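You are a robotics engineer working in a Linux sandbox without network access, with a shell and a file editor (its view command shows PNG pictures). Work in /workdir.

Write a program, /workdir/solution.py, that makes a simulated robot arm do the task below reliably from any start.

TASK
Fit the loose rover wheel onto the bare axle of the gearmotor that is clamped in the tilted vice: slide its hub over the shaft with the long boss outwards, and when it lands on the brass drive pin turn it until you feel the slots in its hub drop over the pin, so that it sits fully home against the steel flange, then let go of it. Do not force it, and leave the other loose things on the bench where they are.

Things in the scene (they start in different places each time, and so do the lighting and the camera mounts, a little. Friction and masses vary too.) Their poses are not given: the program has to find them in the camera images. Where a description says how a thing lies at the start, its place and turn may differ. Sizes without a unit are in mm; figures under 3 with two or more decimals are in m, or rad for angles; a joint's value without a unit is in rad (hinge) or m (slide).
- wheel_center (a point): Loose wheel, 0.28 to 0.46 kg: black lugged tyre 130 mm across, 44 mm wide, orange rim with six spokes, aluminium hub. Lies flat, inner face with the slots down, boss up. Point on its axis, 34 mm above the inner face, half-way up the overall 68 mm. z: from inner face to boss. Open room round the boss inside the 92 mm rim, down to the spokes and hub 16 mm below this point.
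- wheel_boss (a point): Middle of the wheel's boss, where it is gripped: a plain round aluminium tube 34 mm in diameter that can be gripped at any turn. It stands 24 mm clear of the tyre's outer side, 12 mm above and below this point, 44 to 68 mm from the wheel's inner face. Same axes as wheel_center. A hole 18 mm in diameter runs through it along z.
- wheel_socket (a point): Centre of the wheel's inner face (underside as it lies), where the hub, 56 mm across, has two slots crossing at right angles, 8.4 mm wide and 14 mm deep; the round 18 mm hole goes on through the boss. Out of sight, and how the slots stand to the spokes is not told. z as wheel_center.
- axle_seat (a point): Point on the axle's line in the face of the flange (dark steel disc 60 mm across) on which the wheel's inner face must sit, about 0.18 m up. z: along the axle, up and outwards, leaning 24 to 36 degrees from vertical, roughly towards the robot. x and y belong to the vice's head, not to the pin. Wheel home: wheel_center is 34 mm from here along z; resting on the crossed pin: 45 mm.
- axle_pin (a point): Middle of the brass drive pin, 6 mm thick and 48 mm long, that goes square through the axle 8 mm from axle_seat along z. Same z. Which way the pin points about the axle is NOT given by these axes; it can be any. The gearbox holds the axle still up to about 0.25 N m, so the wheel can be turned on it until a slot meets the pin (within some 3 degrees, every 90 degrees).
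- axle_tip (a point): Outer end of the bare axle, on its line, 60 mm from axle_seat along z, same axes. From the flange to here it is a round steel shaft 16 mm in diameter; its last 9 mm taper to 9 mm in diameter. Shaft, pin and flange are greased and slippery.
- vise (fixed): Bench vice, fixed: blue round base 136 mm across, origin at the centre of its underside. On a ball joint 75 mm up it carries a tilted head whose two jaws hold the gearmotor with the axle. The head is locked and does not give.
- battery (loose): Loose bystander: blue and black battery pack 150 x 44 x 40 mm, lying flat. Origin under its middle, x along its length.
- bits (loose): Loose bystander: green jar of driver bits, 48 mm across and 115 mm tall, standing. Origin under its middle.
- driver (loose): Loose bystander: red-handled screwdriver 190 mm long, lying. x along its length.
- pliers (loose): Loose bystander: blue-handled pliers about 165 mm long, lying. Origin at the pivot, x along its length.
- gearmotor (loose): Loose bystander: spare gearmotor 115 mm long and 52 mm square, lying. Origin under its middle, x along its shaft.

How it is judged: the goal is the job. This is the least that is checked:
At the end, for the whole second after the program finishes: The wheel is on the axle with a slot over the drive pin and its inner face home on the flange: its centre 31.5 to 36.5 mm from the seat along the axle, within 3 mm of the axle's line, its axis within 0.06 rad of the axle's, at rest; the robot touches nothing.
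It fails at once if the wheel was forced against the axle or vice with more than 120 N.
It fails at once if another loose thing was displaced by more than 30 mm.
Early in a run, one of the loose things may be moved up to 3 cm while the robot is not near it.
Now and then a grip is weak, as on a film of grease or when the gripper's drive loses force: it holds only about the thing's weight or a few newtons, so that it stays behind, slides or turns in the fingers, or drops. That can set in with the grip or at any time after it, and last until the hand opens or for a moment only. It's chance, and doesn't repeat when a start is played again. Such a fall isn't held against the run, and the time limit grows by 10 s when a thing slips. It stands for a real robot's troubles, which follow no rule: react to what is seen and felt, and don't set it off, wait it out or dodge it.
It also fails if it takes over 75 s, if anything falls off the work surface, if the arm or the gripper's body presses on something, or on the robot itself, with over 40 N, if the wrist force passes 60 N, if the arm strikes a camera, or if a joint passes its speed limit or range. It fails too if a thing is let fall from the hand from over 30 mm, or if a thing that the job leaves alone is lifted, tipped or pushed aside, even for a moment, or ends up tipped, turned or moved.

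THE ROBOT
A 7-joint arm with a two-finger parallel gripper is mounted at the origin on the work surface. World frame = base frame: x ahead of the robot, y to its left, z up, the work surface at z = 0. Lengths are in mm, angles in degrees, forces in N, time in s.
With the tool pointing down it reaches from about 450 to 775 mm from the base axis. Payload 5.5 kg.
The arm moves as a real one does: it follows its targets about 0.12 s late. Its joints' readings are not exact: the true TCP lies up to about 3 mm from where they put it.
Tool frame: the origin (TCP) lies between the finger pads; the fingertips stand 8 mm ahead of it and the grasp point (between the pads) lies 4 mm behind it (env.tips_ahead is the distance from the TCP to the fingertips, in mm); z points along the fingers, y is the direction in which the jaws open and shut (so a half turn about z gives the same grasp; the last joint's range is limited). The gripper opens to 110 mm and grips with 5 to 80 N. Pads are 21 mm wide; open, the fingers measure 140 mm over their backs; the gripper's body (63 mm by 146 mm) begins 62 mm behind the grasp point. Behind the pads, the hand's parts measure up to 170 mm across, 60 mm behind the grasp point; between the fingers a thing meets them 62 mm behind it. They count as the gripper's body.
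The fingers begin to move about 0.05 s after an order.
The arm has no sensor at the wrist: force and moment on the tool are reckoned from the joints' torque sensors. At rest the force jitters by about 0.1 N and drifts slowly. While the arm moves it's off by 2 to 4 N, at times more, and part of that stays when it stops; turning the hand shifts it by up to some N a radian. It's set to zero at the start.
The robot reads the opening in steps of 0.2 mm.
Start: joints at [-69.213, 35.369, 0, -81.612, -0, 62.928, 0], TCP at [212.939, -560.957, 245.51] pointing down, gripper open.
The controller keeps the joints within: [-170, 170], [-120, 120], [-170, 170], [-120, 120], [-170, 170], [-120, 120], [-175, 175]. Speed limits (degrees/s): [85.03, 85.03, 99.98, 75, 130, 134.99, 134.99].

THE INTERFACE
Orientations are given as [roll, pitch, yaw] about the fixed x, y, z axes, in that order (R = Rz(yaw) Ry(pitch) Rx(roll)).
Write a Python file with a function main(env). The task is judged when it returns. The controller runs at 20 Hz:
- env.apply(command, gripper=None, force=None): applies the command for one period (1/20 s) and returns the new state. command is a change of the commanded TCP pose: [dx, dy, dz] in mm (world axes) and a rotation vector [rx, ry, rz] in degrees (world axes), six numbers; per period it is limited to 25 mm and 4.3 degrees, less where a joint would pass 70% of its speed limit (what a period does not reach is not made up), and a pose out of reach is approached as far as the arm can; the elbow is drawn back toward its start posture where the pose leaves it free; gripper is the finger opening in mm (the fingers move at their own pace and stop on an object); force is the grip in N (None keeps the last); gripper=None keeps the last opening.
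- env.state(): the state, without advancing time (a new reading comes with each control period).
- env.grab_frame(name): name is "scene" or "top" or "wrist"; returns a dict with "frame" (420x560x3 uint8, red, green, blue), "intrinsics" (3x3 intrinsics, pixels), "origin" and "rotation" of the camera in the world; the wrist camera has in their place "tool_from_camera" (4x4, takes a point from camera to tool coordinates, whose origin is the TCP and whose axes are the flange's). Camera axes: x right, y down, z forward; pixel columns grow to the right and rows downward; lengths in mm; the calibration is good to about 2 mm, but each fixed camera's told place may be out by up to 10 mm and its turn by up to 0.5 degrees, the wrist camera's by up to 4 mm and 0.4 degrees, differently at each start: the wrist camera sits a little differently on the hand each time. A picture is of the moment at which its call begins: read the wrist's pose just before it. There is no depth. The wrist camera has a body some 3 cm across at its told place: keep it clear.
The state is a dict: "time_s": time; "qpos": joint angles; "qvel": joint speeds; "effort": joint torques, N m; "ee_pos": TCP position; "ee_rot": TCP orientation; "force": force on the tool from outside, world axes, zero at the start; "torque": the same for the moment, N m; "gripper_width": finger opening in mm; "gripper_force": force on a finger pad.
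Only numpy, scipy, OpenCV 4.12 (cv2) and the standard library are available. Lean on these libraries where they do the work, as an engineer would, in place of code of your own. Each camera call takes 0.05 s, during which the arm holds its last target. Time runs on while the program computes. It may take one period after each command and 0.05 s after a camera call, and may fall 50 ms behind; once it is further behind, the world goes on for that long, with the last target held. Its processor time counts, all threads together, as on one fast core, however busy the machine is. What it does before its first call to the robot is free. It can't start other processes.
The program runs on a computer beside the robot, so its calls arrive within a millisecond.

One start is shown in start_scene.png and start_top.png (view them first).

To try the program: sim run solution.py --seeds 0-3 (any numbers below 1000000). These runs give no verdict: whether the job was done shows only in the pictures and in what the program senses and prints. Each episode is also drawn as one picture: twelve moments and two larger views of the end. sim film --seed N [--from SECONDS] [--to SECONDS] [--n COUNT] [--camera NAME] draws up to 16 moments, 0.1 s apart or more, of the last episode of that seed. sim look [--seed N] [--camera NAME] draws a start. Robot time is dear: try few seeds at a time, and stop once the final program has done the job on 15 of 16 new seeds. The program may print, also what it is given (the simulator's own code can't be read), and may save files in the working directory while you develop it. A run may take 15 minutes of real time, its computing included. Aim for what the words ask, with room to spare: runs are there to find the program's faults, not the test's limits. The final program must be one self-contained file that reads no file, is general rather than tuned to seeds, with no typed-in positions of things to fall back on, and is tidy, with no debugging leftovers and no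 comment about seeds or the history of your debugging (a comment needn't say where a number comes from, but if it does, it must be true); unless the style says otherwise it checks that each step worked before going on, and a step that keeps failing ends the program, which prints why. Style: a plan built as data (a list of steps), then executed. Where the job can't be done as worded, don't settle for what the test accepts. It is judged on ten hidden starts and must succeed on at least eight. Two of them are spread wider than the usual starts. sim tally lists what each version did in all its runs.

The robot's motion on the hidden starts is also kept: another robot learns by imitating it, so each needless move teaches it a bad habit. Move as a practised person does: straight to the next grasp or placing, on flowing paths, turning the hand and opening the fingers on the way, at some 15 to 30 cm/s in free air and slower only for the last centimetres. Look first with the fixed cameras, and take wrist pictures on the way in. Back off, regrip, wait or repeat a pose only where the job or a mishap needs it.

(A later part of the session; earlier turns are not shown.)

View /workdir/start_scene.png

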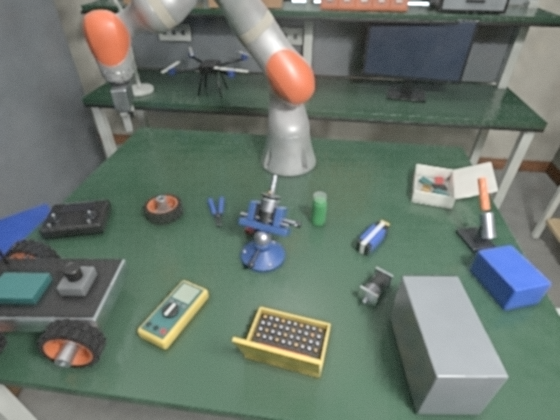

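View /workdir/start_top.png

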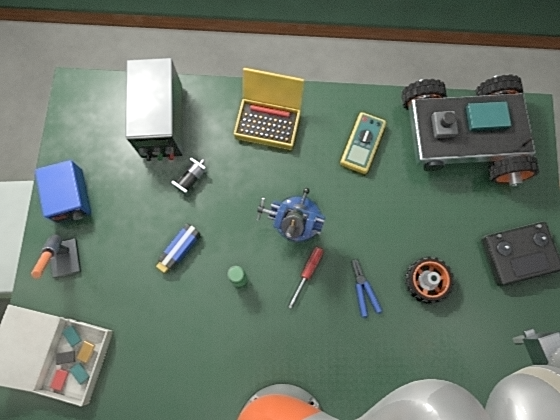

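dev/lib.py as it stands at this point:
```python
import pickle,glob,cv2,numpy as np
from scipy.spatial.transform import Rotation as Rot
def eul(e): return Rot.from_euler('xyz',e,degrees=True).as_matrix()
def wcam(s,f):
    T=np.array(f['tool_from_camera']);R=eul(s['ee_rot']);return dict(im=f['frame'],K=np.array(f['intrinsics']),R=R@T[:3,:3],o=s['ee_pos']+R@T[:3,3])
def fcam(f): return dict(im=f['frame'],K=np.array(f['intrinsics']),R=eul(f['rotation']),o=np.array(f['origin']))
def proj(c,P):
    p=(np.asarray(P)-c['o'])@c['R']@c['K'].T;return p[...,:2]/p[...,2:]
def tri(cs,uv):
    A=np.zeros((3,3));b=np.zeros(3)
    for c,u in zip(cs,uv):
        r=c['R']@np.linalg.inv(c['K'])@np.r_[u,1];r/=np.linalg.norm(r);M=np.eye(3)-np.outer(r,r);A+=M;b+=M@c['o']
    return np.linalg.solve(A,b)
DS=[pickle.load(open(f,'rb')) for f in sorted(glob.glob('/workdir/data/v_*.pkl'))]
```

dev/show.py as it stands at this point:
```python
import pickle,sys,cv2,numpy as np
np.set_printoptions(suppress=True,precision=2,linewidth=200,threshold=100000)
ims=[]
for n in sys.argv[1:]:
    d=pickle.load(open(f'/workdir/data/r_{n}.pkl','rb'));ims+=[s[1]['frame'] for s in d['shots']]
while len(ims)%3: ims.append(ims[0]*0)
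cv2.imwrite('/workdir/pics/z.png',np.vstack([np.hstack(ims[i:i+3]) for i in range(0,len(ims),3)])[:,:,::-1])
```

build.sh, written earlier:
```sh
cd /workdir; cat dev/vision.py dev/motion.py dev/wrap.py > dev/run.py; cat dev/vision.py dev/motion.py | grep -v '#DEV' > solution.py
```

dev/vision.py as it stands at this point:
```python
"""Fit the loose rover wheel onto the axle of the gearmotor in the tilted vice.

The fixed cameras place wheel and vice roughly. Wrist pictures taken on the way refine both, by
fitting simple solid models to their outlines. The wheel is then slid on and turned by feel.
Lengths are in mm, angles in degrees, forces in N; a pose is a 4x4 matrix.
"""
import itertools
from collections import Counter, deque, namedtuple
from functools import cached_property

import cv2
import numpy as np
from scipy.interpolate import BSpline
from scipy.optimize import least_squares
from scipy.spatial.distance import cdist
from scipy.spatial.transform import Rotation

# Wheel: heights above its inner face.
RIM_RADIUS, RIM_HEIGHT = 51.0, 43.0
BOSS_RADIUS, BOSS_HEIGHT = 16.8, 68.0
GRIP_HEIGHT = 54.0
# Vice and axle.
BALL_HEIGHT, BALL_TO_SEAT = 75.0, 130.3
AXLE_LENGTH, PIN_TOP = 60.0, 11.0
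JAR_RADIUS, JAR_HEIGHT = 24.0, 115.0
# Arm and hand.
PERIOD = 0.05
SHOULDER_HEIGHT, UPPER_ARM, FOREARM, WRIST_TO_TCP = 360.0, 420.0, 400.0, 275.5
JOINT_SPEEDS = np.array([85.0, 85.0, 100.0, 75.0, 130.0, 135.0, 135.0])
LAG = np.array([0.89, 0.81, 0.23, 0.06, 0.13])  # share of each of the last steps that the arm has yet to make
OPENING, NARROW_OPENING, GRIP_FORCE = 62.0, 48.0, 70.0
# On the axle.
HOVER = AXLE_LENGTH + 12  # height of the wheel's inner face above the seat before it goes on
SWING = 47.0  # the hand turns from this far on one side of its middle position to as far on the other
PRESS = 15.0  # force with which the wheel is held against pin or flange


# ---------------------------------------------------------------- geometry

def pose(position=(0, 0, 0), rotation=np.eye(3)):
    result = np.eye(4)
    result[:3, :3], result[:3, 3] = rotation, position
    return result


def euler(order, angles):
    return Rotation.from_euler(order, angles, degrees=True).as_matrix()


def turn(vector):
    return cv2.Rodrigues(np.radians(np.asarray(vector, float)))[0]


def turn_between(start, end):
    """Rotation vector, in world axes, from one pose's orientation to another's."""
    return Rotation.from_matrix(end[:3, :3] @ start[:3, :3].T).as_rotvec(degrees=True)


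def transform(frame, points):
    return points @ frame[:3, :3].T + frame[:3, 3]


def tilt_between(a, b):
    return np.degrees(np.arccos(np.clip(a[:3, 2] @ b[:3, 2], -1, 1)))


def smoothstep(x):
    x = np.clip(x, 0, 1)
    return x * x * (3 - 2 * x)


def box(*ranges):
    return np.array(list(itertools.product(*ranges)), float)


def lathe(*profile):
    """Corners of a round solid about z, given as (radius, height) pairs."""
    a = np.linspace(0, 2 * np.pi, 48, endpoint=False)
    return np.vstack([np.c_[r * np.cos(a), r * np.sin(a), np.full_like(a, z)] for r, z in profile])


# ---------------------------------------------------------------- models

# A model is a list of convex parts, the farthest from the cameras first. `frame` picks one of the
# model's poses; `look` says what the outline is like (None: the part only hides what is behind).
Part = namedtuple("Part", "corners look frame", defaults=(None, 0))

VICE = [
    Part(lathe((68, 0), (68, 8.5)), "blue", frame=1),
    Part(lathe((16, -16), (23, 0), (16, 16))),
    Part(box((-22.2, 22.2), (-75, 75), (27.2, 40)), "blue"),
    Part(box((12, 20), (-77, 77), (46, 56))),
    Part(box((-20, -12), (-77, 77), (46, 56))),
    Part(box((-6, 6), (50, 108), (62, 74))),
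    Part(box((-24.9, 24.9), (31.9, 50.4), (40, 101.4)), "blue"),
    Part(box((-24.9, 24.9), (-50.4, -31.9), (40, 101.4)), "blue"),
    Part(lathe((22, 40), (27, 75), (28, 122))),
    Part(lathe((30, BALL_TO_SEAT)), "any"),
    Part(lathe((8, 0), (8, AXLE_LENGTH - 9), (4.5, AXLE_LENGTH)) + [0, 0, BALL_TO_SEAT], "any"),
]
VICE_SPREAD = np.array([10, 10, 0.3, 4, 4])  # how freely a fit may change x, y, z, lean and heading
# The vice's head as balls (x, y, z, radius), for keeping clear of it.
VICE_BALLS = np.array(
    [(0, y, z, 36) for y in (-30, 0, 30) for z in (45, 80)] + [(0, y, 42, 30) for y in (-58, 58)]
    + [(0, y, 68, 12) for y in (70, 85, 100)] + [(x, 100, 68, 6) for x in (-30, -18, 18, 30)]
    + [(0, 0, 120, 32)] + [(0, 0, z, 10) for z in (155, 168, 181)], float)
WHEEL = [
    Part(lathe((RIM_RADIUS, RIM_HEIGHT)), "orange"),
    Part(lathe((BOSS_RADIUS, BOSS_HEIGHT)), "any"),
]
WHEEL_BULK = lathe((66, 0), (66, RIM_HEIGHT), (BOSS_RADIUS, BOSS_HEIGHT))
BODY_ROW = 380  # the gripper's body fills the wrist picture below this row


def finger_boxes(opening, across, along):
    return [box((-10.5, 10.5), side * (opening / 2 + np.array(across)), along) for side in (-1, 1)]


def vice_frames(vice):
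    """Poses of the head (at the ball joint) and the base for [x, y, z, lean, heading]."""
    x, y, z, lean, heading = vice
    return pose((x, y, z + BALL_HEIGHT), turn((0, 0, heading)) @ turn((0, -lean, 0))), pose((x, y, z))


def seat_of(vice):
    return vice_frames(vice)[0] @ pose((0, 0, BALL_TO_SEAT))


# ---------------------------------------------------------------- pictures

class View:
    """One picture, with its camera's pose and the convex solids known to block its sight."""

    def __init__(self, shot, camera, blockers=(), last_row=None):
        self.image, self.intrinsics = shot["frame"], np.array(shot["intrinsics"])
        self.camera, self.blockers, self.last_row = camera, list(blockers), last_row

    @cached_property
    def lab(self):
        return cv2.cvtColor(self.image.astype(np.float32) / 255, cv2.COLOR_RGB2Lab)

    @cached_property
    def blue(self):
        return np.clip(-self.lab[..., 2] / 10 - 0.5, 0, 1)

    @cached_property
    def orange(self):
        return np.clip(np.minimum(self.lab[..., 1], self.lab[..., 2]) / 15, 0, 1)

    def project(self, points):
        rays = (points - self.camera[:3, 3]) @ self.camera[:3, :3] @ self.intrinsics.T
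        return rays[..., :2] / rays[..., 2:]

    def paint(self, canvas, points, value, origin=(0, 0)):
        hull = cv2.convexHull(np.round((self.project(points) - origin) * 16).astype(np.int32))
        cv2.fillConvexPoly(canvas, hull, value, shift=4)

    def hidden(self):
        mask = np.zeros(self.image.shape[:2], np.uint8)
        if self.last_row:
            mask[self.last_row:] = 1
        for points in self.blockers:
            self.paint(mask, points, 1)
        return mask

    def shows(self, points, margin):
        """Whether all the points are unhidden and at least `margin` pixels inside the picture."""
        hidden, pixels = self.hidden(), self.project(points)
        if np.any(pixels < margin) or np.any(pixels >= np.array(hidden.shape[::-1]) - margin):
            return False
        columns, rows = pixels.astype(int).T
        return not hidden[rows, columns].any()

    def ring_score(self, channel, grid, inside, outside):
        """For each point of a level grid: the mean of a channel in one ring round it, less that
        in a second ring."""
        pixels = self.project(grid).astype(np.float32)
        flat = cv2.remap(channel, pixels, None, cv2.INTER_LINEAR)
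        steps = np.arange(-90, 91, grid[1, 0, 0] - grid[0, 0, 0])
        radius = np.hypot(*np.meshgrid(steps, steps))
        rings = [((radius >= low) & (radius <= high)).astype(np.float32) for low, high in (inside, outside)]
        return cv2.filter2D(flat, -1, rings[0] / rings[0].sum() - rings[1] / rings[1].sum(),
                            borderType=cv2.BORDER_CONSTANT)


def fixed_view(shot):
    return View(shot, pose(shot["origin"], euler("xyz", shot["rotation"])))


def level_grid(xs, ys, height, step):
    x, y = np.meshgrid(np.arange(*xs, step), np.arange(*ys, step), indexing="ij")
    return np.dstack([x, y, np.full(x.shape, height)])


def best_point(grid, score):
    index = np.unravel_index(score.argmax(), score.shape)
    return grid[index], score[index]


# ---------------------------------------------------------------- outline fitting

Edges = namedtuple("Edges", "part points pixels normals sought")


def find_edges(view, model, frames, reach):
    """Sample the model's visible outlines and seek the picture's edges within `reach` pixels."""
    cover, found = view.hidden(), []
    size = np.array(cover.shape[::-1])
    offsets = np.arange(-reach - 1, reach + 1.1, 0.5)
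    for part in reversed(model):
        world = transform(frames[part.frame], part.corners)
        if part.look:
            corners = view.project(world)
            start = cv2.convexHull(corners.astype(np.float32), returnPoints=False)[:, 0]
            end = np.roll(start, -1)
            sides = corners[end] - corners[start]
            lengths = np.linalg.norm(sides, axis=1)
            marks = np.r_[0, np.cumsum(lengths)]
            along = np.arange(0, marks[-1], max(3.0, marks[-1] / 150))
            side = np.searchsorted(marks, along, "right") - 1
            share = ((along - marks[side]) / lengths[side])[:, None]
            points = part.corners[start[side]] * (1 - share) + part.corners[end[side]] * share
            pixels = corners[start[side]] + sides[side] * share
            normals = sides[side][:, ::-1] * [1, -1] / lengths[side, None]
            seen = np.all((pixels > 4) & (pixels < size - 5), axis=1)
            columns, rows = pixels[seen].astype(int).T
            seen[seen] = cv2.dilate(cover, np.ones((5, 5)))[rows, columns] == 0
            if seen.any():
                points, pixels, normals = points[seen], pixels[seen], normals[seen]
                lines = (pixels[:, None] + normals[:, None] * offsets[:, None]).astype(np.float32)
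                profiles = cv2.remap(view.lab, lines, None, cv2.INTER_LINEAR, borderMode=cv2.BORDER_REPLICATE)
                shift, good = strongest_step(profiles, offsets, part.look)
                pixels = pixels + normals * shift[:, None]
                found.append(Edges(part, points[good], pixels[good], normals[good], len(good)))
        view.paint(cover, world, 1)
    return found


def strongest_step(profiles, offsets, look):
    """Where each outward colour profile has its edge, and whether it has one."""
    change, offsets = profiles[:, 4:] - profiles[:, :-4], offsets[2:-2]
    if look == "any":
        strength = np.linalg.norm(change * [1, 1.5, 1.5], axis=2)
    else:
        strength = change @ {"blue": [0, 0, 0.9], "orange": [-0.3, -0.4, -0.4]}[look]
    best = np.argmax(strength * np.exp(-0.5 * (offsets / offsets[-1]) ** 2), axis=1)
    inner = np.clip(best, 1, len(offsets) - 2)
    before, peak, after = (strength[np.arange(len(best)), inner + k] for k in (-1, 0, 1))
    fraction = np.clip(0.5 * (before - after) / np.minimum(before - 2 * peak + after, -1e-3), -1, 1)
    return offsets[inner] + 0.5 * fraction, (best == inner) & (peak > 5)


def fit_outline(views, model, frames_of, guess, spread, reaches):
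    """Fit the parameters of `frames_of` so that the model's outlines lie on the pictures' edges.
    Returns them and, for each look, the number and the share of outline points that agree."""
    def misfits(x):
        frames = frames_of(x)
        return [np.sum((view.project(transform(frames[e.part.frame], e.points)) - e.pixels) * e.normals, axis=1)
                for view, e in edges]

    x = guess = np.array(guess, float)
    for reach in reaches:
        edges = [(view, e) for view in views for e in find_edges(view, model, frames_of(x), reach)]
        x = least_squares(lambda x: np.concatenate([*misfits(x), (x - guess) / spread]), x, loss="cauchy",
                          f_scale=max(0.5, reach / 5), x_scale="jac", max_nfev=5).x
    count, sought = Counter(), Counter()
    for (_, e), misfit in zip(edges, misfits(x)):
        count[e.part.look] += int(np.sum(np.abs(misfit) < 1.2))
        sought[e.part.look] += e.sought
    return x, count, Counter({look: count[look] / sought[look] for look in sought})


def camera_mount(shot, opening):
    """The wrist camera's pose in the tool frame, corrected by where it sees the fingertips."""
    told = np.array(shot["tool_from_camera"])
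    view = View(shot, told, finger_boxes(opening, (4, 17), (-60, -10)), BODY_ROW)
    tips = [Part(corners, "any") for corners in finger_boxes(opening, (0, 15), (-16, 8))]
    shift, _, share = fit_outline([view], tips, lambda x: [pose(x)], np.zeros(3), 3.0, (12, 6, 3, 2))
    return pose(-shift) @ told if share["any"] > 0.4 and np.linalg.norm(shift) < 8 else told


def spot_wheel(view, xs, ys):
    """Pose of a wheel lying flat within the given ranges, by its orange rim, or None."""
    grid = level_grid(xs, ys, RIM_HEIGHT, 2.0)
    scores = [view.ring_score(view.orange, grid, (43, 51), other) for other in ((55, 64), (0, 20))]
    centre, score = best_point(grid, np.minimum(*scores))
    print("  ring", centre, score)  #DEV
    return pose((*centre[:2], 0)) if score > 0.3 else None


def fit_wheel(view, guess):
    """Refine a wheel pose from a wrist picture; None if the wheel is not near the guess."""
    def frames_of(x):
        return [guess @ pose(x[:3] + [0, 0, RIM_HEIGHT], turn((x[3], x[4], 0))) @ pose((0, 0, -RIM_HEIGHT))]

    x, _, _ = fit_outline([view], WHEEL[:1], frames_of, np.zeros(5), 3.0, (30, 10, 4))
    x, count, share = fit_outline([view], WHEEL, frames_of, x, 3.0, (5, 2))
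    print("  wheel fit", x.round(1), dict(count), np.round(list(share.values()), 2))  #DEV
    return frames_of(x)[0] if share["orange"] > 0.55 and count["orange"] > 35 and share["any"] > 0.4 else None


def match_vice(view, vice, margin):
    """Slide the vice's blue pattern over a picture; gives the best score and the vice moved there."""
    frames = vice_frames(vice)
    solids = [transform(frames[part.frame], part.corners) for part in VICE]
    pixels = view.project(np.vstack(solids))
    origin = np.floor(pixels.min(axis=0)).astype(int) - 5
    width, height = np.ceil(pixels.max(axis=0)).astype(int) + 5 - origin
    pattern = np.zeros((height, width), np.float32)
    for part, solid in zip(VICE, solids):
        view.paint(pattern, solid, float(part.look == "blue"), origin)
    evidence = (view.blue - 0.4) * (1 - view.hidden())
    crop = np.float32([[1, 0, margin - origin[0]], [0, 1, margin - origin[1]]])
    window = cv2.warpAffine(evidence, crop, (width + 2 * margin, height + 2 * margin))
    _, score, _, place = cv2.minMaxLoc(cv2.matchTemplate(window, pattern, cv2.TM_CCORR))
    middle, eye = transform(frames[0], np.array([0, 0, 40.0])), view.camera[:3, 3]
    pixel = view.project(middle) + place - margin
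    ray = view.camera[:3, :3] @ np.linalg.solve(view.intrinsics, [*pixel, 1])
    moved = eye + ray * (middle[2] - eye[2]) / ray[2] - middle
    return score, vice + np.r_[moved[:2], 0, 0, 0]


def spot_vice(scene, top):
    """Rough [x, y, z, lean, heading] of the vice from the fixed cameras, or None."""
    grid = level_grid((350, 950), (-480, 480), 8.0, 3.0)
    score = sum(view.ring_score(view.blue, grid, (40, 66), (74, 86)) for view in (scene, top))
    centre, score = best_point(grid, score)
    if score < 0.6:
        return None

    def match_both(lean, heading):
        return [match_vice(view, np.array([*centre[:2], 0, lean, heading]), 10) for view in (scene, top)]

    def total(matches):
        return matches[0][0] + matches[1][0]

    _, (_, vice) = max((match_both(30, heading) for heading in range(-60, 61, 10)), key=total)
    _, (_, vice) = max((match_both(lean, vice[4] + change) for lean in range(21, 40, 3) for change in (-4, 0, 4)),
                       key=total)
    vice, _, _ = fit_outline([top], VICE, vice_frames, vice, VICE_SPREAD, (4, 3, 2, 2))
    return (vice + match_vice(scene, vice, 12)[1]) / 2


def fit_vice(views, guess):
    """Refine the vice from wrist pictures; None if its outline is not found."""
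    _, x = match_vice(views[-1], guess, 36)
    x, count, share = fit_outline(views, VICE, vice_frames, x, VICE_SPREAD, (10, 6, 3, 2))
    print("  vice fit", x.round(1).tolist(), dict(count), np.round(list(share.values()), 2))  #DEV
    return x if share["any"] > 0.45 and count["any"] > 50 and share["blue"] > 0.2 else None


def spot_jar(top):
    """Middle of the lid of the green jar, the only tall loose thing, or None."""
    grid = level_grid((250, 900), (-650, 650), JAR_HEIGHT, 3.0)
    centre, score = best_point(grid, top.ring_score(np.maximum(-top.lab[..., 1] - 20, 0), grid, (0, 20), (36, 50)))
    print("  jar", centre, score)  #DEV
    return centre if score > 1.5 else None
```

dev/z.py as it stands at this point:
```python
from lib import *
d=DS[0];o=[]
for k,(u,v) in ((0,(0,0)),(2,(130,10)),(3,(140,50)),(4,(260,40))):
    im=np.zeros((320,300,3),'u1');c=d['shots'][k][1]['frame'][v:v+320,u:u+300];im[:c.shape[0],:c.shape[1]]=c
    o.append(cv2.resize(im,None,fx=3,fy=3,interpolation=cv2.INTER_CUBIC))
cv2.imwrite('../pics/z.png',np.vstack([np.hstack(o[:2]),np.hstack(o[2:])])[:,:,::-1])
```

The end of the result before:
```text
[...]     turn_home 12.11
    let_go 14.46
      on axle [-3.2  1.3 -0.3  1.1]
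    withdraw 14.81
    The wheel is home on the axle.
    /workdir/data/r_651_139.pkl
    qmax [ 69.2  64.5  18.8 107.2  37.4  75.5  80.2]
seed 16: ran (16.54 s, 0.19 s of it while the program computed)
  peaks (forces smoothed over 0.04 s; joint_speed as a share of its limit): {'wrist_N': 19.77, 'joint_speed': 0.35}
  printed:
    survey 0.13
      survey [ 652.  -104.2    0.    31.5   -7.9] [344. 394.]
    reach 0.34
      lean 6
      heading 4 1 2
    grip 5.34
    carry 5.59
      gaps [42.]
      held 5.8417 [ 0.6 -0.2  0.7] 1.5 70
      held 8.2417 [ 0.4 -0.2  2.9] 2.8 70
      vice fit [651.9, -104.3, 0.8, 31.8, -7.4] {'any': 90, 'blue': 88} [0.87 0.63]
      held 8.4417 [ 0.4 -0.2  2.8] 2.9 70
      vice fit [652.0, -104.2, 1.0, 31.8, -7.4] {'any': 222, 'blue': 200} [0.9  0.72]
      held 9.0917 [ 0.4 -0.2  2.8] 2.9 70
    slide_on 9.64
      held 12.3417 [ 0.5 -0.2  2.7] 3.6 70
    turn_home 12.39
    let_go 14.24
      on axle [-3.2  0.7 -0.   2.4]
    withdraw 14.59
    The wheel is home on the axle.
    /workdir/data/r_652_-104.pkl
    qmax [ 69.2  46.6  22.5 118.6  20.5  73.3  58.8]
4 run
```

```bash
cd /workdir; python3 - <<'E'
s=open('dev/vision.py').read()
i=s.index("        x = least_squares");j=s.index("    count, sought")
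s=s[:i]+'''        x = least_squares(residuals, x, x_scale="jac", max_nfev=6, args=(max(0.4, reach / 6),)).x
'''+s[j:]
s=s.replace('''    x = guess = np''','''    def residuals(x, tolerance):
        softened = [tolerance * np.arcsinh(misfit / tolerance) for misfit in misfits(x)]
        return np.concatenate([*softened, (x - guess) / spread])

    x = guess = np''').replace("peak > 5","peak > 4").replace("[10, 10, 0.3, 4, 4]","[10, 10, 0.5, 4, 4]")
open('dev/vision.py','w').write(s)
E
sh dev/build.sh; cd dev; cat > t5.py <<'E'
from lib import *
import sys,vision as V,io,contextlib,time
np.set_printoptions(suppress=True,precision=1,linewidth=200)
rng=np.random.default_rng(0)
for f in sorted(glob.glob('../data/r_*')):
    d=pickle.load(open(f,'rb'));F=np.array(d['feel'])
    if not len(F) or F.shape[1]!=12:continue
    k=np.argmax(F[:,5]<13);seat=V.seat_of(d['vice']);views=[];held=None;bad=[]
    for i,(s,sh) in enumerate(d['shots']):
        if abs(s['gripper_width']-33)>1:continue
        T=V.pose(s['ee_pos'],eul(s['ee_rot']));fb=[V.transform(T,b) for b in V.finger_boxes(33,(0,16),(-60,8))]
        if held is None: held=np.linalg.inv(T)@V.pose((*T[:2,3],T[2,3]-55),V.turn((0,0,0)))
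        b=io.StringIO()
        with contextlib.redirect_stdout(b): w=V.fit_wheel(V.View(sh,T@d['mount'],fb,380),T@held)
        if w is None: bad.append((i,b.getvalue()));cv2.imwrite('../pics/z.png',sh['frame'][...,::-1])
        else: held=np.linalg.inv(T)@w
        v=V.View(sh,T@d['mount'],fb+[V.transform(T@held,V.WHEEL_BULK)],380)
        if v.shows(V.transform(seat,np.array([[0,0,0.]])),5) and len(views)<2:views.append(v)
    o=[];b=io.StringIO();t=time.process_time()
    for n in range(5):
        with contextlib.redirect_stdout(b):
            g=d['vice']*[1,1,0,1,1]+rng.uniform(-1,1,5)*[17,17,0,2.5,3];x=V.fit_vice(views[:1],g);x=V.fit_vice(views,g if x is None else x)
        o.append([np.nan]*4 if x is None else [*V.transform(np.linalg.inv(seat)@V.seat_of(x),np.array([0,0,50.])) -[0,0,50],V.tilt_between(seat,V.seat_of(x))])
    print(f[10:-4].ljust(9),'felt xy',F[k,1:3],'end h',F[-1,5].round(1),'z',d['vice'][2].round(1),'new',np.mean(o,0),np.std(o,0),b.getvalue()[-12:-1],bad,round(time.process_time()-t,1))
E
python3 t5.py
```

```text
597_-76   felt xy [0. 0.] end h -5.1 z 0.0 new [ 0.1 -0.   0.1  0. ] [0. 0. 0. 0.] } [0.8 0.7] [] 2.2
599_-107  felt xy [-1.4 -0.6] end h -2.7 z 3.8 new [ 0.   0.1 -2.9  0.3] [0. 0. 0. 0.] } [0.7 0.6] [] 1.6
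611_51    felt xy [0.5 0.4] end h 0.5 z -1.5 new [1.7 1.7 0.8 0.5] [0. 0. 0. 0.] } [0.9 0.4] [] 1.8
613_37    felt xy [-1.  -0.5] end h -2.5 z 3.6 new [-1.9 -1.3 -2.8  0.5] [0. 0. 0. 0.] } [0.8 0.7] [] 1.9
621_86    felt xy [-0.7 -0.7] end h -0.3 z 1.9 new [-0.3  0.2 -0.8  0.1] [0. 0. 0. 0.] } [0.9 0.7] [] 1.8
623_76    felt xy [-0.2  0.7] end h -2.2 z 1.4 new [-0.2  0.  -0.4  0. ] [0. 0. 0. 0.] } [0.9 0.6] [] 1.8
630_42    felt xy [-0.6  0.3] end h -2.2 z 2.5 new [-1.3 -0.2 -1.2  0.3] [0. 0. 0. 0.] } [0.9 0.5] [] 2.0
631_42    felt xy [0. 0.] end h 54.9 z 2.6 new [-1.6  0.5 -2.   0.2] [0. 0. 0. 0.] } [0.9 0.6] [] 1.7
641_-63   felt xy [-0.8 -0.7] end h -0.1 z 1.9 new [-0.3  0.2 -0.5  0.1] [0. 0. 0. 0.] } [0.8 0.7] [] 1.9
651_139   felt xy [-0.8  0.8] end h -0.3 z 0.0 new [-0.   0.   0.1  0. ] [0.  0.  0.1 0. ] } [0.6 0.6] [] 1.7
652_-104  felt xy [0. 0.] end h -0.1 z 1.0 new [-0.1 -0.1 -0.3  0. ] [0. 0. 0. 0.] } [0.9 0.8] [] 2.1
652_139   felt xy [-0.3  0.3] end h 0.1 z 0.0 new [ 0.  -0.   0.2  0. ] [0.  0.  0.1 0. ] } [0.6 0.5] [] 1.8
667_19    felt xy [ 0.1 -1.1] end h 1.5 z -0.0 new [-0.   0.  -0.1  0. ] [0. 0. 0. 0.] } [0.9 0.6] [] 2.1
686_155   felt xy [-0.   0.1] end h 1.4 z -0.8 new [0.  0.4 0.7 0.2] [0. 0. 0. 0.] } [0.9 0.7] [] 1.8
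698_-56   felt xy [0. 0.] end h -0.8 z 3.3 new [-0.4  0.3 -1.5  0.1] [0. 0. 0. 0.] } [0.8 0.7] [] 1.7
698_81    felt xy [-0.3  0.2] end h -1.4 z 2.8 new [-0.2 -0.2 -2.1  0. ] [0. 0. 0. 0.] } [0.9 0.8] [] 1.8
704_-12   felt xy [0. 0.] end h -1.5 z 2.2 new [-0.3 -0.3 -1.3  0.1] [0. 0. 0. 0.] } [0.9 0.7] [] 2.0
707_-21   felt xy [0. 0.] end h -1.1 z 2.0 new [-0.3  0.2 -0.9  0.1] [0. 0. 0. 0.] } [0.9 0.7] [] 1.8
```

```bash
cd /workdir/dev; cat > t6.py <<'E'
from lib import *
import sys,vision as V,io,contextlib,time
for f in sorted(glob.glob('../data/r_*')):
    d=pickle.load(open(f,'rb'));held=None;o=[]
    for i,(s,sh) in enumerate(d['shots']):
        if abs(s['gripper_width']-33)>1:continue
        T=V.pose(s['ee_pos'],eul(s['ee_rot']));fb=[V.transform(T,b) for b in V.finger_boxes(33,(0,16),(-60,8))]
        if held is None: held=np.linalg.inv(T)@V.pose((*T[:2,3],T[2,3]-55),V.turn((0,0,0)))
        b=io.StringIO()
        with contextlib.redirect_stdout(b): w=V.fit_wheel(V.View(sh,T@d['mount'],fb,380),T@held)
        held=np.linalg.inv(T)@w;o.append(b.getvalue().split('}')[1].strip())
    print(f,o[:7])
E
python3 t6.py; python3 show.py 630_42
```

View /workdir/pics/z.png

```text
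../data/r_597_-76.pkl ['[0.51 1.  ]', '[0.68 1.  ]', '[0.84 1.  ]', '[0.77 1.  ]', '[0.7 1. ]']
../data/r_599_-107.pkl ['[1.   0.98]', '[0.98 0.99]', '[0.98 0.99]', '[1.   0.98]', '[0.95 0.99]']
../data/r_611_51.pkl ['[0.55 1.  ]', '[0.52 1.  ]', '[0.51 1.  ]', '[0.56 1.  ]', '[0.61 1.  ]']
../data/r_613_37.pkl ['[1.   0.97]', '[1.   0.98]', '[1.   0.98]', '[1.   0.98]', '[1.   0.96]']
../data/r_621_86.pkl ['[0.98 0.99]', '[1. 1.]', '[1. 1.]', '[1.   0.99]', '[0.95 0.99]']
../data/r_623_76.pkl ['[0.9  0.99]', '[0.6 1. ]', '[0.62 1.  ]', '[0.62 1.  ]', '[0.7 1. ]']
../data/r_630_42.pkl ['[0.73 1.  ]', '[0.44 1.  ]', '[0.44 1.  ]', '[0.44 1.  ]', '[0.42 1.  ]', '[0.44 1.  ]']
../data/r_631_42.pkl ['[0.92 0.97]', '[0.98 0.93]', '[0.98 0.91]', '[0.97 0.91]', '[0.97 0.93]', '[0.98 0.94]', '[0.98 0.94]']
../data/r_641_-63.pkl ['[1.   0.98]', '[1.   0.95]', '[1.   0.95]', '[1.   0.96]', '[1.   0.96]']
../data/r_651_139.pkl ['[0.98 1.  ]', '[0.96 0.98]', '[0.96 0.97]', '[0.97 0.96]', '[0.99 0.95]']
../data/r_652_-104.pkl ['[0.98 0.98]', '[1.   0.96]', '[0.98 0.95]', '[0.98 0.95]', '[0.98 0.97]']
../data/r_652_139.pkl ['[0.99 1.  ]', '[0.97 0.96]', '[0.96 0.96]', '[0.99 0.95]', '[0.94 0.96]']
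../data/r_661_73.pkl ['[0.97 0.95]', '[1.   0.96]', '[1.   0.96]', '[1.   0.96]']
../data/r_662_26.pkl []
../data/r_667_19.pkl ['[1.   0.97]', '[1.   0.96]', '[1.   0.95]', '[1.   0.94]', '[1.   0.93]']
../data/r_686_155.pkl ['[1.   0.97]', '[0.98 0.95]', '[0.98 0.93]', '[0.97 0.92]', '[0.98 0.93]']
../data/r_698_-56.pkl ['[0.99 0.97]', '[1.   0.97]', '[1.   0.93]', '[1.   0.95]', '[1.   0.99]']
../data/r_698_81.pkl ['[0.9  0.99]', '[0.97 0.97]', '[0.97 0.96]', '[0.99 0.95]', '[0.97 0.99]']
../data/r_704_-12.pkl ['[0.97 1.  ]', '[1. 1.]', '[0.94 1.  ]', '[0.88 1.  ]', '[0.88 1.  ]']
../data/r_707_-21.pkl ['[0.94 1.  ]', '[0.91 0.98]', '[0.9  0.98]', '[0.97 0.98]', '[0.97 0.98]']
```

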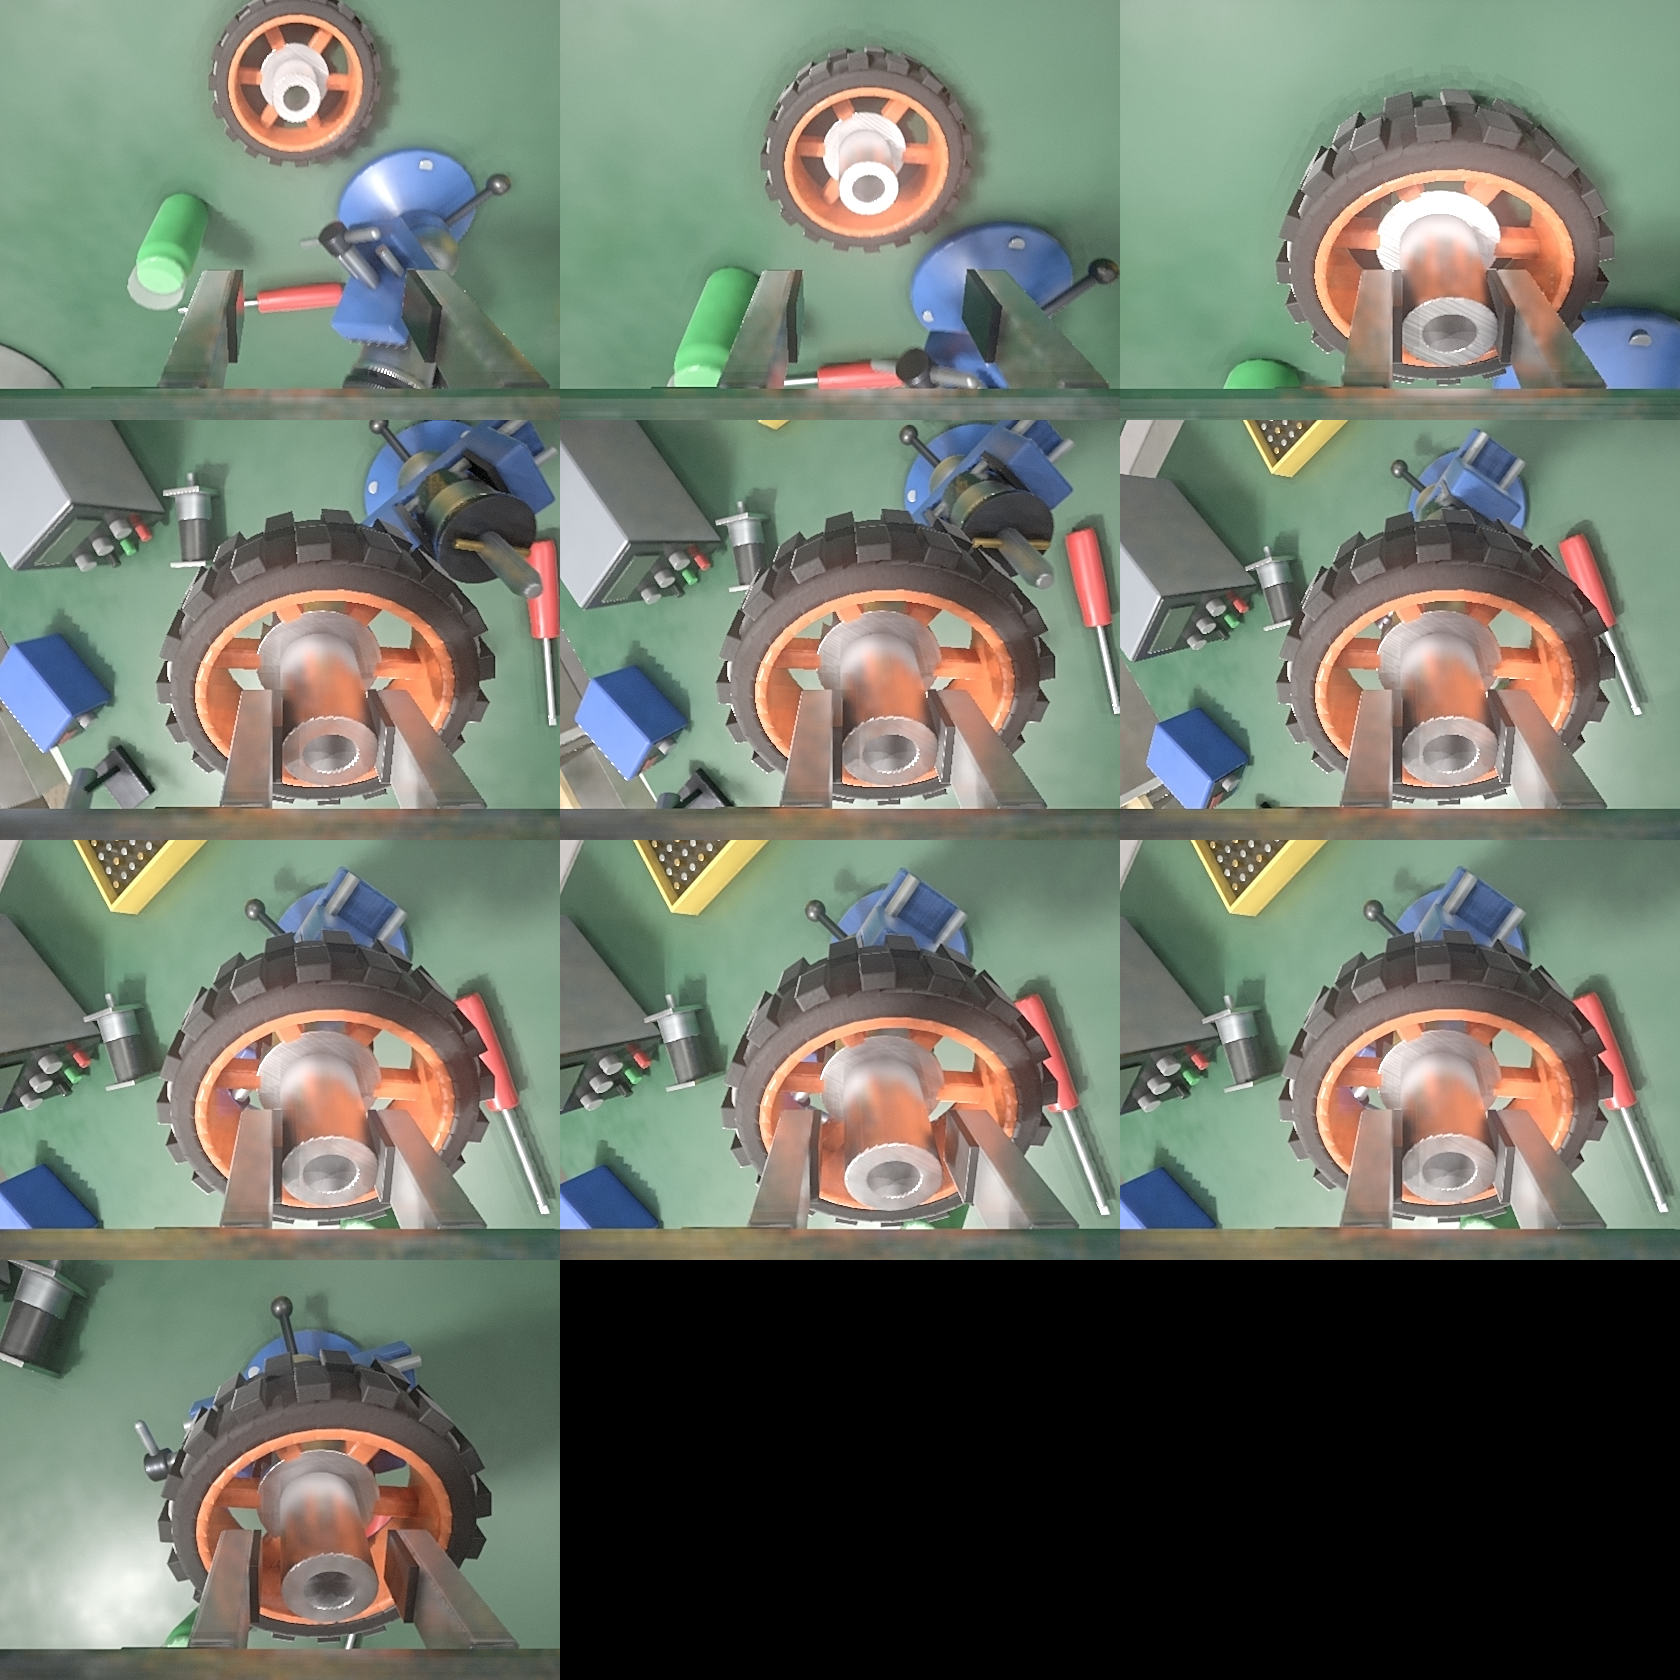

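```bash
cd /workdir/dev; cat > t7.py <<'E'
from lib import *
import sys,vision as V,io,contextlib,time
np.set_printoptions(suppress=True,precision=2,linewidth=200)
for f in sorted(glob.glob('../data/r_*')):
    d=pickle.load(open(f,'rb'))
    for i,(s,sh) in enumerate(d['shots']):
        if abs(s['gripper_width']-33)>1:continue
        T=V.pose(s['ee_pos'],eul(s['ee_rot']));fb=[V.transform(T,b) for b in V.finger_boxes(33,(0,16),(-60,8))];v=V.View(sh,T@d['mount'],fb,380)
        with contextlib.redirect_stdout(io.StringIO()): w=V.fit_wheel(v,V.pose((*T[:2,3],T[2,3]-55)))
        M=[V.Part(V.lathe((1,0)),'orange',0),V.Part(V.lathe((1,0)),'any',1),V.Part(V.lathe((9,0)),'any',2)]
        def fr(x):
            W=w@V.pose(x[:3]+[0,0,68],V.turn((x[3],x[4],0)));return [W@V.pose((0,0,x[5]-68),np.eye(3)*x[6]),W@V.pose((0,0,0),np.eye(3)*x[7]),W]
        x,c,sh=V.fit_outline([v],M[:2],fr,[0,0,0,0,0,43,51,16.8],np.array([3,3,3,3,3,3,.001,1]),(5,3,2,2));print(f[10:-4],round(180-V.tilt_between(T,w)),x,np.round(list(sh.values()),2),'tilt vs level',np.degrees(fr(x)[2][:3,2]@T[:3,:3]-np.array([0,0,1])@T[:3,:3])[:2]);break
E
python3 t7.py
```

```text
597_-76 14 [-0.04 -0.19 -0.48  0.29 -0.13 43.5  51.   17.42] [0.84 1.  ] tilt vs level [ 0.46 -0.31]
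599_-107 5 [-0.26 -0.21 -0.37  0.72 -1.15 43.44 51.   17.19] [1. 1.] tilt vs level [0.51 0.42]
611_51 26 [ 0.15  0.12 -0.12  0.34 -0.18 43.37 51.   17.36] [0.98 1.  ] tilt vs level [ 0.36 -0.08]
613_37 1 [-0.43 -0.15 -0.61  0.29 -1.23 43.25 51.   17.16] [0.97 1.  ] tilt vs level [ 0.04 -0.27]
621_86 1 [-0.27 -0.25 -0.53  0.63 -0.86 43.3  51.   17.15] [0.97 1.  ] tilt vs level [0.7  0.32]
623_76 22 [ 0.13 -0.01 -0.05 -0.04 -0.91 43.32 51.   17.35] [1. 1.] tilt vs level [0.47 0.06]
630_42 14 [ 0.03 -0.02 -0.1   0.4  -0.06 43.35 51.   17.23] [0.84 1.  ] tilt vs level [0.71 0.16]
631_42 5 [ 0.14 -0.39 -0.49  1.45  0.36 43.43 51.   17.25] [0.97 1.  ] tilt vs level [0.68 0.24]
641_-63 0 [-0.14 -0.23 -0.49  0.48 -0.46 43.33 51.   17.1 ] [0.95 1.  ] tilt vs level [0.58 0.07]
651_139 1 [-0.33 -0.14 -0.54  0.3  -0.93 43.3  51.   17.16] [0.94 1.  ] tilt vs level [ 0.35 -0.5 ]
652_-104 4 [-0.45 -0.2  -0.52  0.52 -1.63 43.49 51.   17.28] [1. 1.] tilt vs level [ 0.13 -0.07]
652_139 1 [-0.38 -0.23 -0.57  0.54 -1.12 43.35 51.   17.16] [0.95 1.  ] tilt vs level [ 0.49 -0.48]
661_73 1 [ 0.   -0.51 -0.74  1.44 -0.07 43.33 51.   17.2 ] [0.94 1.  ] tilt vs level [ 0.03 -0.04]
667_19 1 [-0.46 -0.24 -0.7   0.57 -1.32 43.31 51.   17.18] [1. 1.] tilt vs level [ 0.05 -0.09]
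686_155 1 [-0.51 -0.13 -0.76  0.3  -1.46 43.47 51.   17.19] [0.99 1.  ] tilt vs level [-0.02 -0.26]
698_-56 1 [-0.44 -0.3  -0.7   0.78 -1.28 43.36 51.   17.19] [0.98 1.  ] tilt vs level [0.57 0.38]
698_81 1 [-0.39 -0.26 -0.66  0.48 -1.14 43.37 51.   17.22] [0.97 1.  ] tilt vs level [ 0.47 -0.61]
704_-12 0 [-0.22 -0.07 -0.3   0.11 -0.67 43.3  51.   16.98] [1. 1.] tilt vs level [ 0.61 -0.28]
707_-21 0 [-0.15 -0.14 -0.32  0.34 -0.44 43.22 51.   16.99] [0.95 0.99] tilt vs level [ 0.46 -0.01]
```

```bash
cd /workdir; sed -i 's/51.0, 43.0/51.0, 43.3/; s/16.8, 68.0/17.1, 68.0/; s/and share\["any"\] > 0.4 else None/and share["any"] > 0.3 else None/' dev/vision.py; sh dev/build.sh
cat > dev/fault.py <<'E'


_main2 = main
class Faulty:
    def __init__(s, env): s.e = env; s.n = None; s.top = 0
    def state(s): return s.e.state()
    def grab_frame(s, n): return s.e.grab_frame(n)
    def apply(s, c, g=None, f=None):
        st = s.e.state()
        if s.n is None and st["gripper_force"] > 50 and (COND):
            s.n = 0; print("FAULT", st["time_s"], st["ee_pos"].round())
        if s.n is not None:
            s.n += 1
            if s.n == 1: g = 38
            if s.n == TICKS and g is None: g = 0
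        return s.e.apply(c, g, f)
def main(env): _main2(Faulty(env))
E
mk(){ (cat dev/run.py; sed "s/COND/$2/;s/TICKS/$3/" dev/fault.py) > dev/$1.py; }
mk f1 'st["ee_pos"][2] > 75' 5; mk f2 'st["ee_pos"][2] > 260' 5; mk f3 'len(FEEL) and FEEL[-1][5] < 35' 5
for a in "f1 20" "f2 21-22" "f3 23"; do set -- $a; sim run dev/$1.py --seeds $2 | grep -v "ring \[\|jar\|wheel fit"; done
```

```text
seed 20: ran (15.85 s, 0.15 s of it while the program computed)
  peaks (forces smoothed over 0.04 s; joint_speed as a share of its limit): {'wrist_N': 27.82, 'joint_speed': 0.36}
  printed:
    survey 0.12
      survey [6.301e+02 3.060e+01 0.000e+00 2.870e+01 1.000e-01] [ 374. -236.]
    reach 0.3
      lean 6
      heading 18 16 2
    grip 2.6
    carry 2.85
      gaps [47.]
      held 3.1 [ 0.6 -0.3  1.5] 0.2 66
    FAULT 3.2 [ 377. -250.   79.]
    carry: the grip has lost force
    set_down 3.6
    search 3.6
    reach 4.1
      lean 6
      heading 16 14 2
    grip 5.5
    carry 5.75
      gaps [48.]
      held 6.0 [ 0.6 -0.3  1.2] 0.1 70
      held 7.9 [ 0.6 -0.3  1.2] 0.2 70
      vice fit [634.7, 35.7, 0.2, 29.3, 0.3] {'any': 92, 'blue': 95} [0.91 0.77]
      held 8.1 [ 0.6 -0.4  1.1] 0.2 70
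      vice fit [634.6, 36.0, 0.6, 29.3, 0.4] {'any': 210, 'blue': 163} [0.91 0.74]
      held 8.6 [ 0.5 -0.4  1.1] 0.3 70
    slide_on 9.15
      held 12.15 [ 0.6 -0.4  1.1] 0.8 70
    turn_home 12.2
    let_go 13.55
      on axle [-2.5 -0.5 -0.4  0.5]
    withdraw 13.9
    The wheel is home on the axle.
    /workdir/data/r_634_35.pkl
    qmax [ 69.2  41.3  17.6 117.3  22.6  62.9  50.6]
seed 20 drawn, picture: /workdir/pics/film_35_20.png
1 run
seed 21: ran (21.48 s, 0.18 s of it while the program computed)
  peaks (forces smoothed over 0.04 s; joint_speed as a share of its limit): {'wrist_N': 19.98, 'joint_speed': 0.45}
  printed:
    survey 0.12
      survey [678.3 106.1  -0.   31.6 -16.8] [570. 418.]
    reach 0.33
      lean 0
      heading -4 -2 1
    grip 5.53
    carry 5.78
      gaps [45.]
      held 6.0333 [ 0.9 -0.2  0.6] 0.3 70
    FAULT 6.9833 [571. 323. 262.]
    carry: the fingers are 29 mm apart, not on the boss
    search 7.48
    reach 8.98
      lean 0
      heading -14 -12 1
    grip 10.38
    carry 10.63
      gaps [16. 19. 20. 22. 33.]
      held 10.8833 [ 0.8 -0.1  0.6] 0.3 70
      held 12.2333 [ 0.8 -0.1  0.7] 0.3 70
      vice fit [677.0, 100.5, 0.3, 31.8, -19.1] {'any': 108, 'blue': 109} [0.83 0.72]
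      held 12.4333 [ 0.8 -0.1  0.7] 0.3 70
      vice fit [676.9, 100.9, 0.7, 31.8, -19.1] {'any': 158, 'blue': 208} [0.79 0.75]
      held 13.0833 [ 0.7 -0.1  0.6] 0.4 70
    slide_on 13.63
      held 16.4333 [ 0.8 -0.1  0.6] 0.7 70
    turn_home 16.48
    let_go 19.18
      on axle [-1.8  0.7 -0.7  0.3]
    withdraw 19.53
    The wheel is home on the axle.
    /workdir/data/r_676_100.pkl
    qmax [ 69.2  60.8  18.9 107.8  37.6  76.7  77.2]
seed 22: ran (22.07 s, 0.17 s of it while the program computed)
  peaks (forces smoothed over 0.04 s; joint_speed as a share of its limit): {'wrist_N': 31.32, 'joint_speed': 0.45}
  printed:
    survey 0.12
      survey [650.4 -98.4  -0.   29.7   6.2] [ 424. -214.]
    reach 0.32
      lean 0
      heading 13 15 2
    grip 2.72
    carry 2.97
      gaps [46.]
      held 3.2167 [ 1.4 -0.   1. ] 0.3 70
    carry: the grip has lost force
    set_down 3.82
      held 4.1667 [ 1.3 -0.   3. ] 0.2 70
    search 5.62
    reach 6.02
      lean 0
      heading 14 16 2
    grip 6.12
    carry 6.37
      gaps [46.]
      held 6.6167 [ 0.7 -0.   1. ] 0.3 70
    FAULT 7.6667 [ 448. -190.  261.]
    carry: the wheel has moved in the fingers
    set_down 8.17
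    search 8.17
    reach 9.67
      lean 0
      heading 56 23 35
    grip 11.32
    carry 11.57
      gaps [-6.  3.  7. 10. 11. 18. 24.]
      held 11.8167 [ 1.3 -0.1  0.9] 0.3 70
      held 12.8167 [ 1.2 -0.2  0.8] 0.5 70
      vice fit [660.2, -98.8, 0.6, 30.5, 6.9] {'any': 110, 'blue': 98} [0.96 0.73]
      held 13.0167 [ 1.2 -0.2  0.8] 0.5 70
      vice fit [660.1, -98.7, 1.6, 30.6, 6.9] {'any': 234, 'blue': 194} [0.96 0.79]
      held 14.0667 [ 1.5 -0.1  1. ] 1.1 70
    slide_on 14.62
      held 17.3167 [ 1.4 -0.1  0.9] 0.3 70
    turn_home 17.37
    let_go 19.77
      on axle [-3.5 -1.1 -0.   1.4]
    withdraw 20.12
    The wheel is home on the axle.
    /workdir/data/r_660_-98.pkl
    qmax [ 69.2  44.5  17.8 114.3  30.5  62.9  77.3]
seed 21 drawn, picture: /workdir/pics/film_37_21.png
seed 22 drawn, picture: /workdir/pics/film_37_22.png
2 run
seed 23: ran (15.31 s, 0.16 s of it while the program computed)
  peaks (forces smoothed over 0.04 s; joint_speed as a share of its limit): {'wrist_N': 25.36, 'joint_speed': 0.34}
  printed:
    survey 0.12
      survey [657.7 -67.3  -0.   32.1 -17.9] [398. 434.]
    reach 0.31
      lean 6
      heading 7 5 2
    grip 5.51
    carry 5.76
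      gaps [47.]
      held 6.0083 [ 0.6 -0.3  0.7] 0.4 70
      held 8.1083 [ 0.6 -0.3  0.7] 0.2 70
      vice fit [663.0, -64.4, -0.1, 32.0, -17.9] {'any': 94, 'blue': 84} [0.91 0.65]
      held 8.3583 [ 0.7 -0.3  0.7] 0.6 70
      vice fit [662.9, -64.5, -0.3, 32.0, -18.0] {'any': 208, 'blue': 175} [0.89 0.67]
      held 9.1083 [ 0.7 -0.3  0.7] 0.6 70
    slide_on 9.66
    FAULT 11.3083 [553. -29. 261.]
      held 12.9583 [ 0.3 -0.2 11.4] 1.1 70
    slide_on: the fingers slide on the boss
    let_go 13.01
      on axle [-0.3  0.7 -0.6  0.2]
    withdraw 13.36
    The wheel is home on the axle.
    /workdir/data/r_662_-64.pkl
    qmax [ 69.2  52.6  20.  113.5  13.2  75.8  68.3]
seed 23 drawn, picture: /workdir/pics/film_38_23.png
1 run
```

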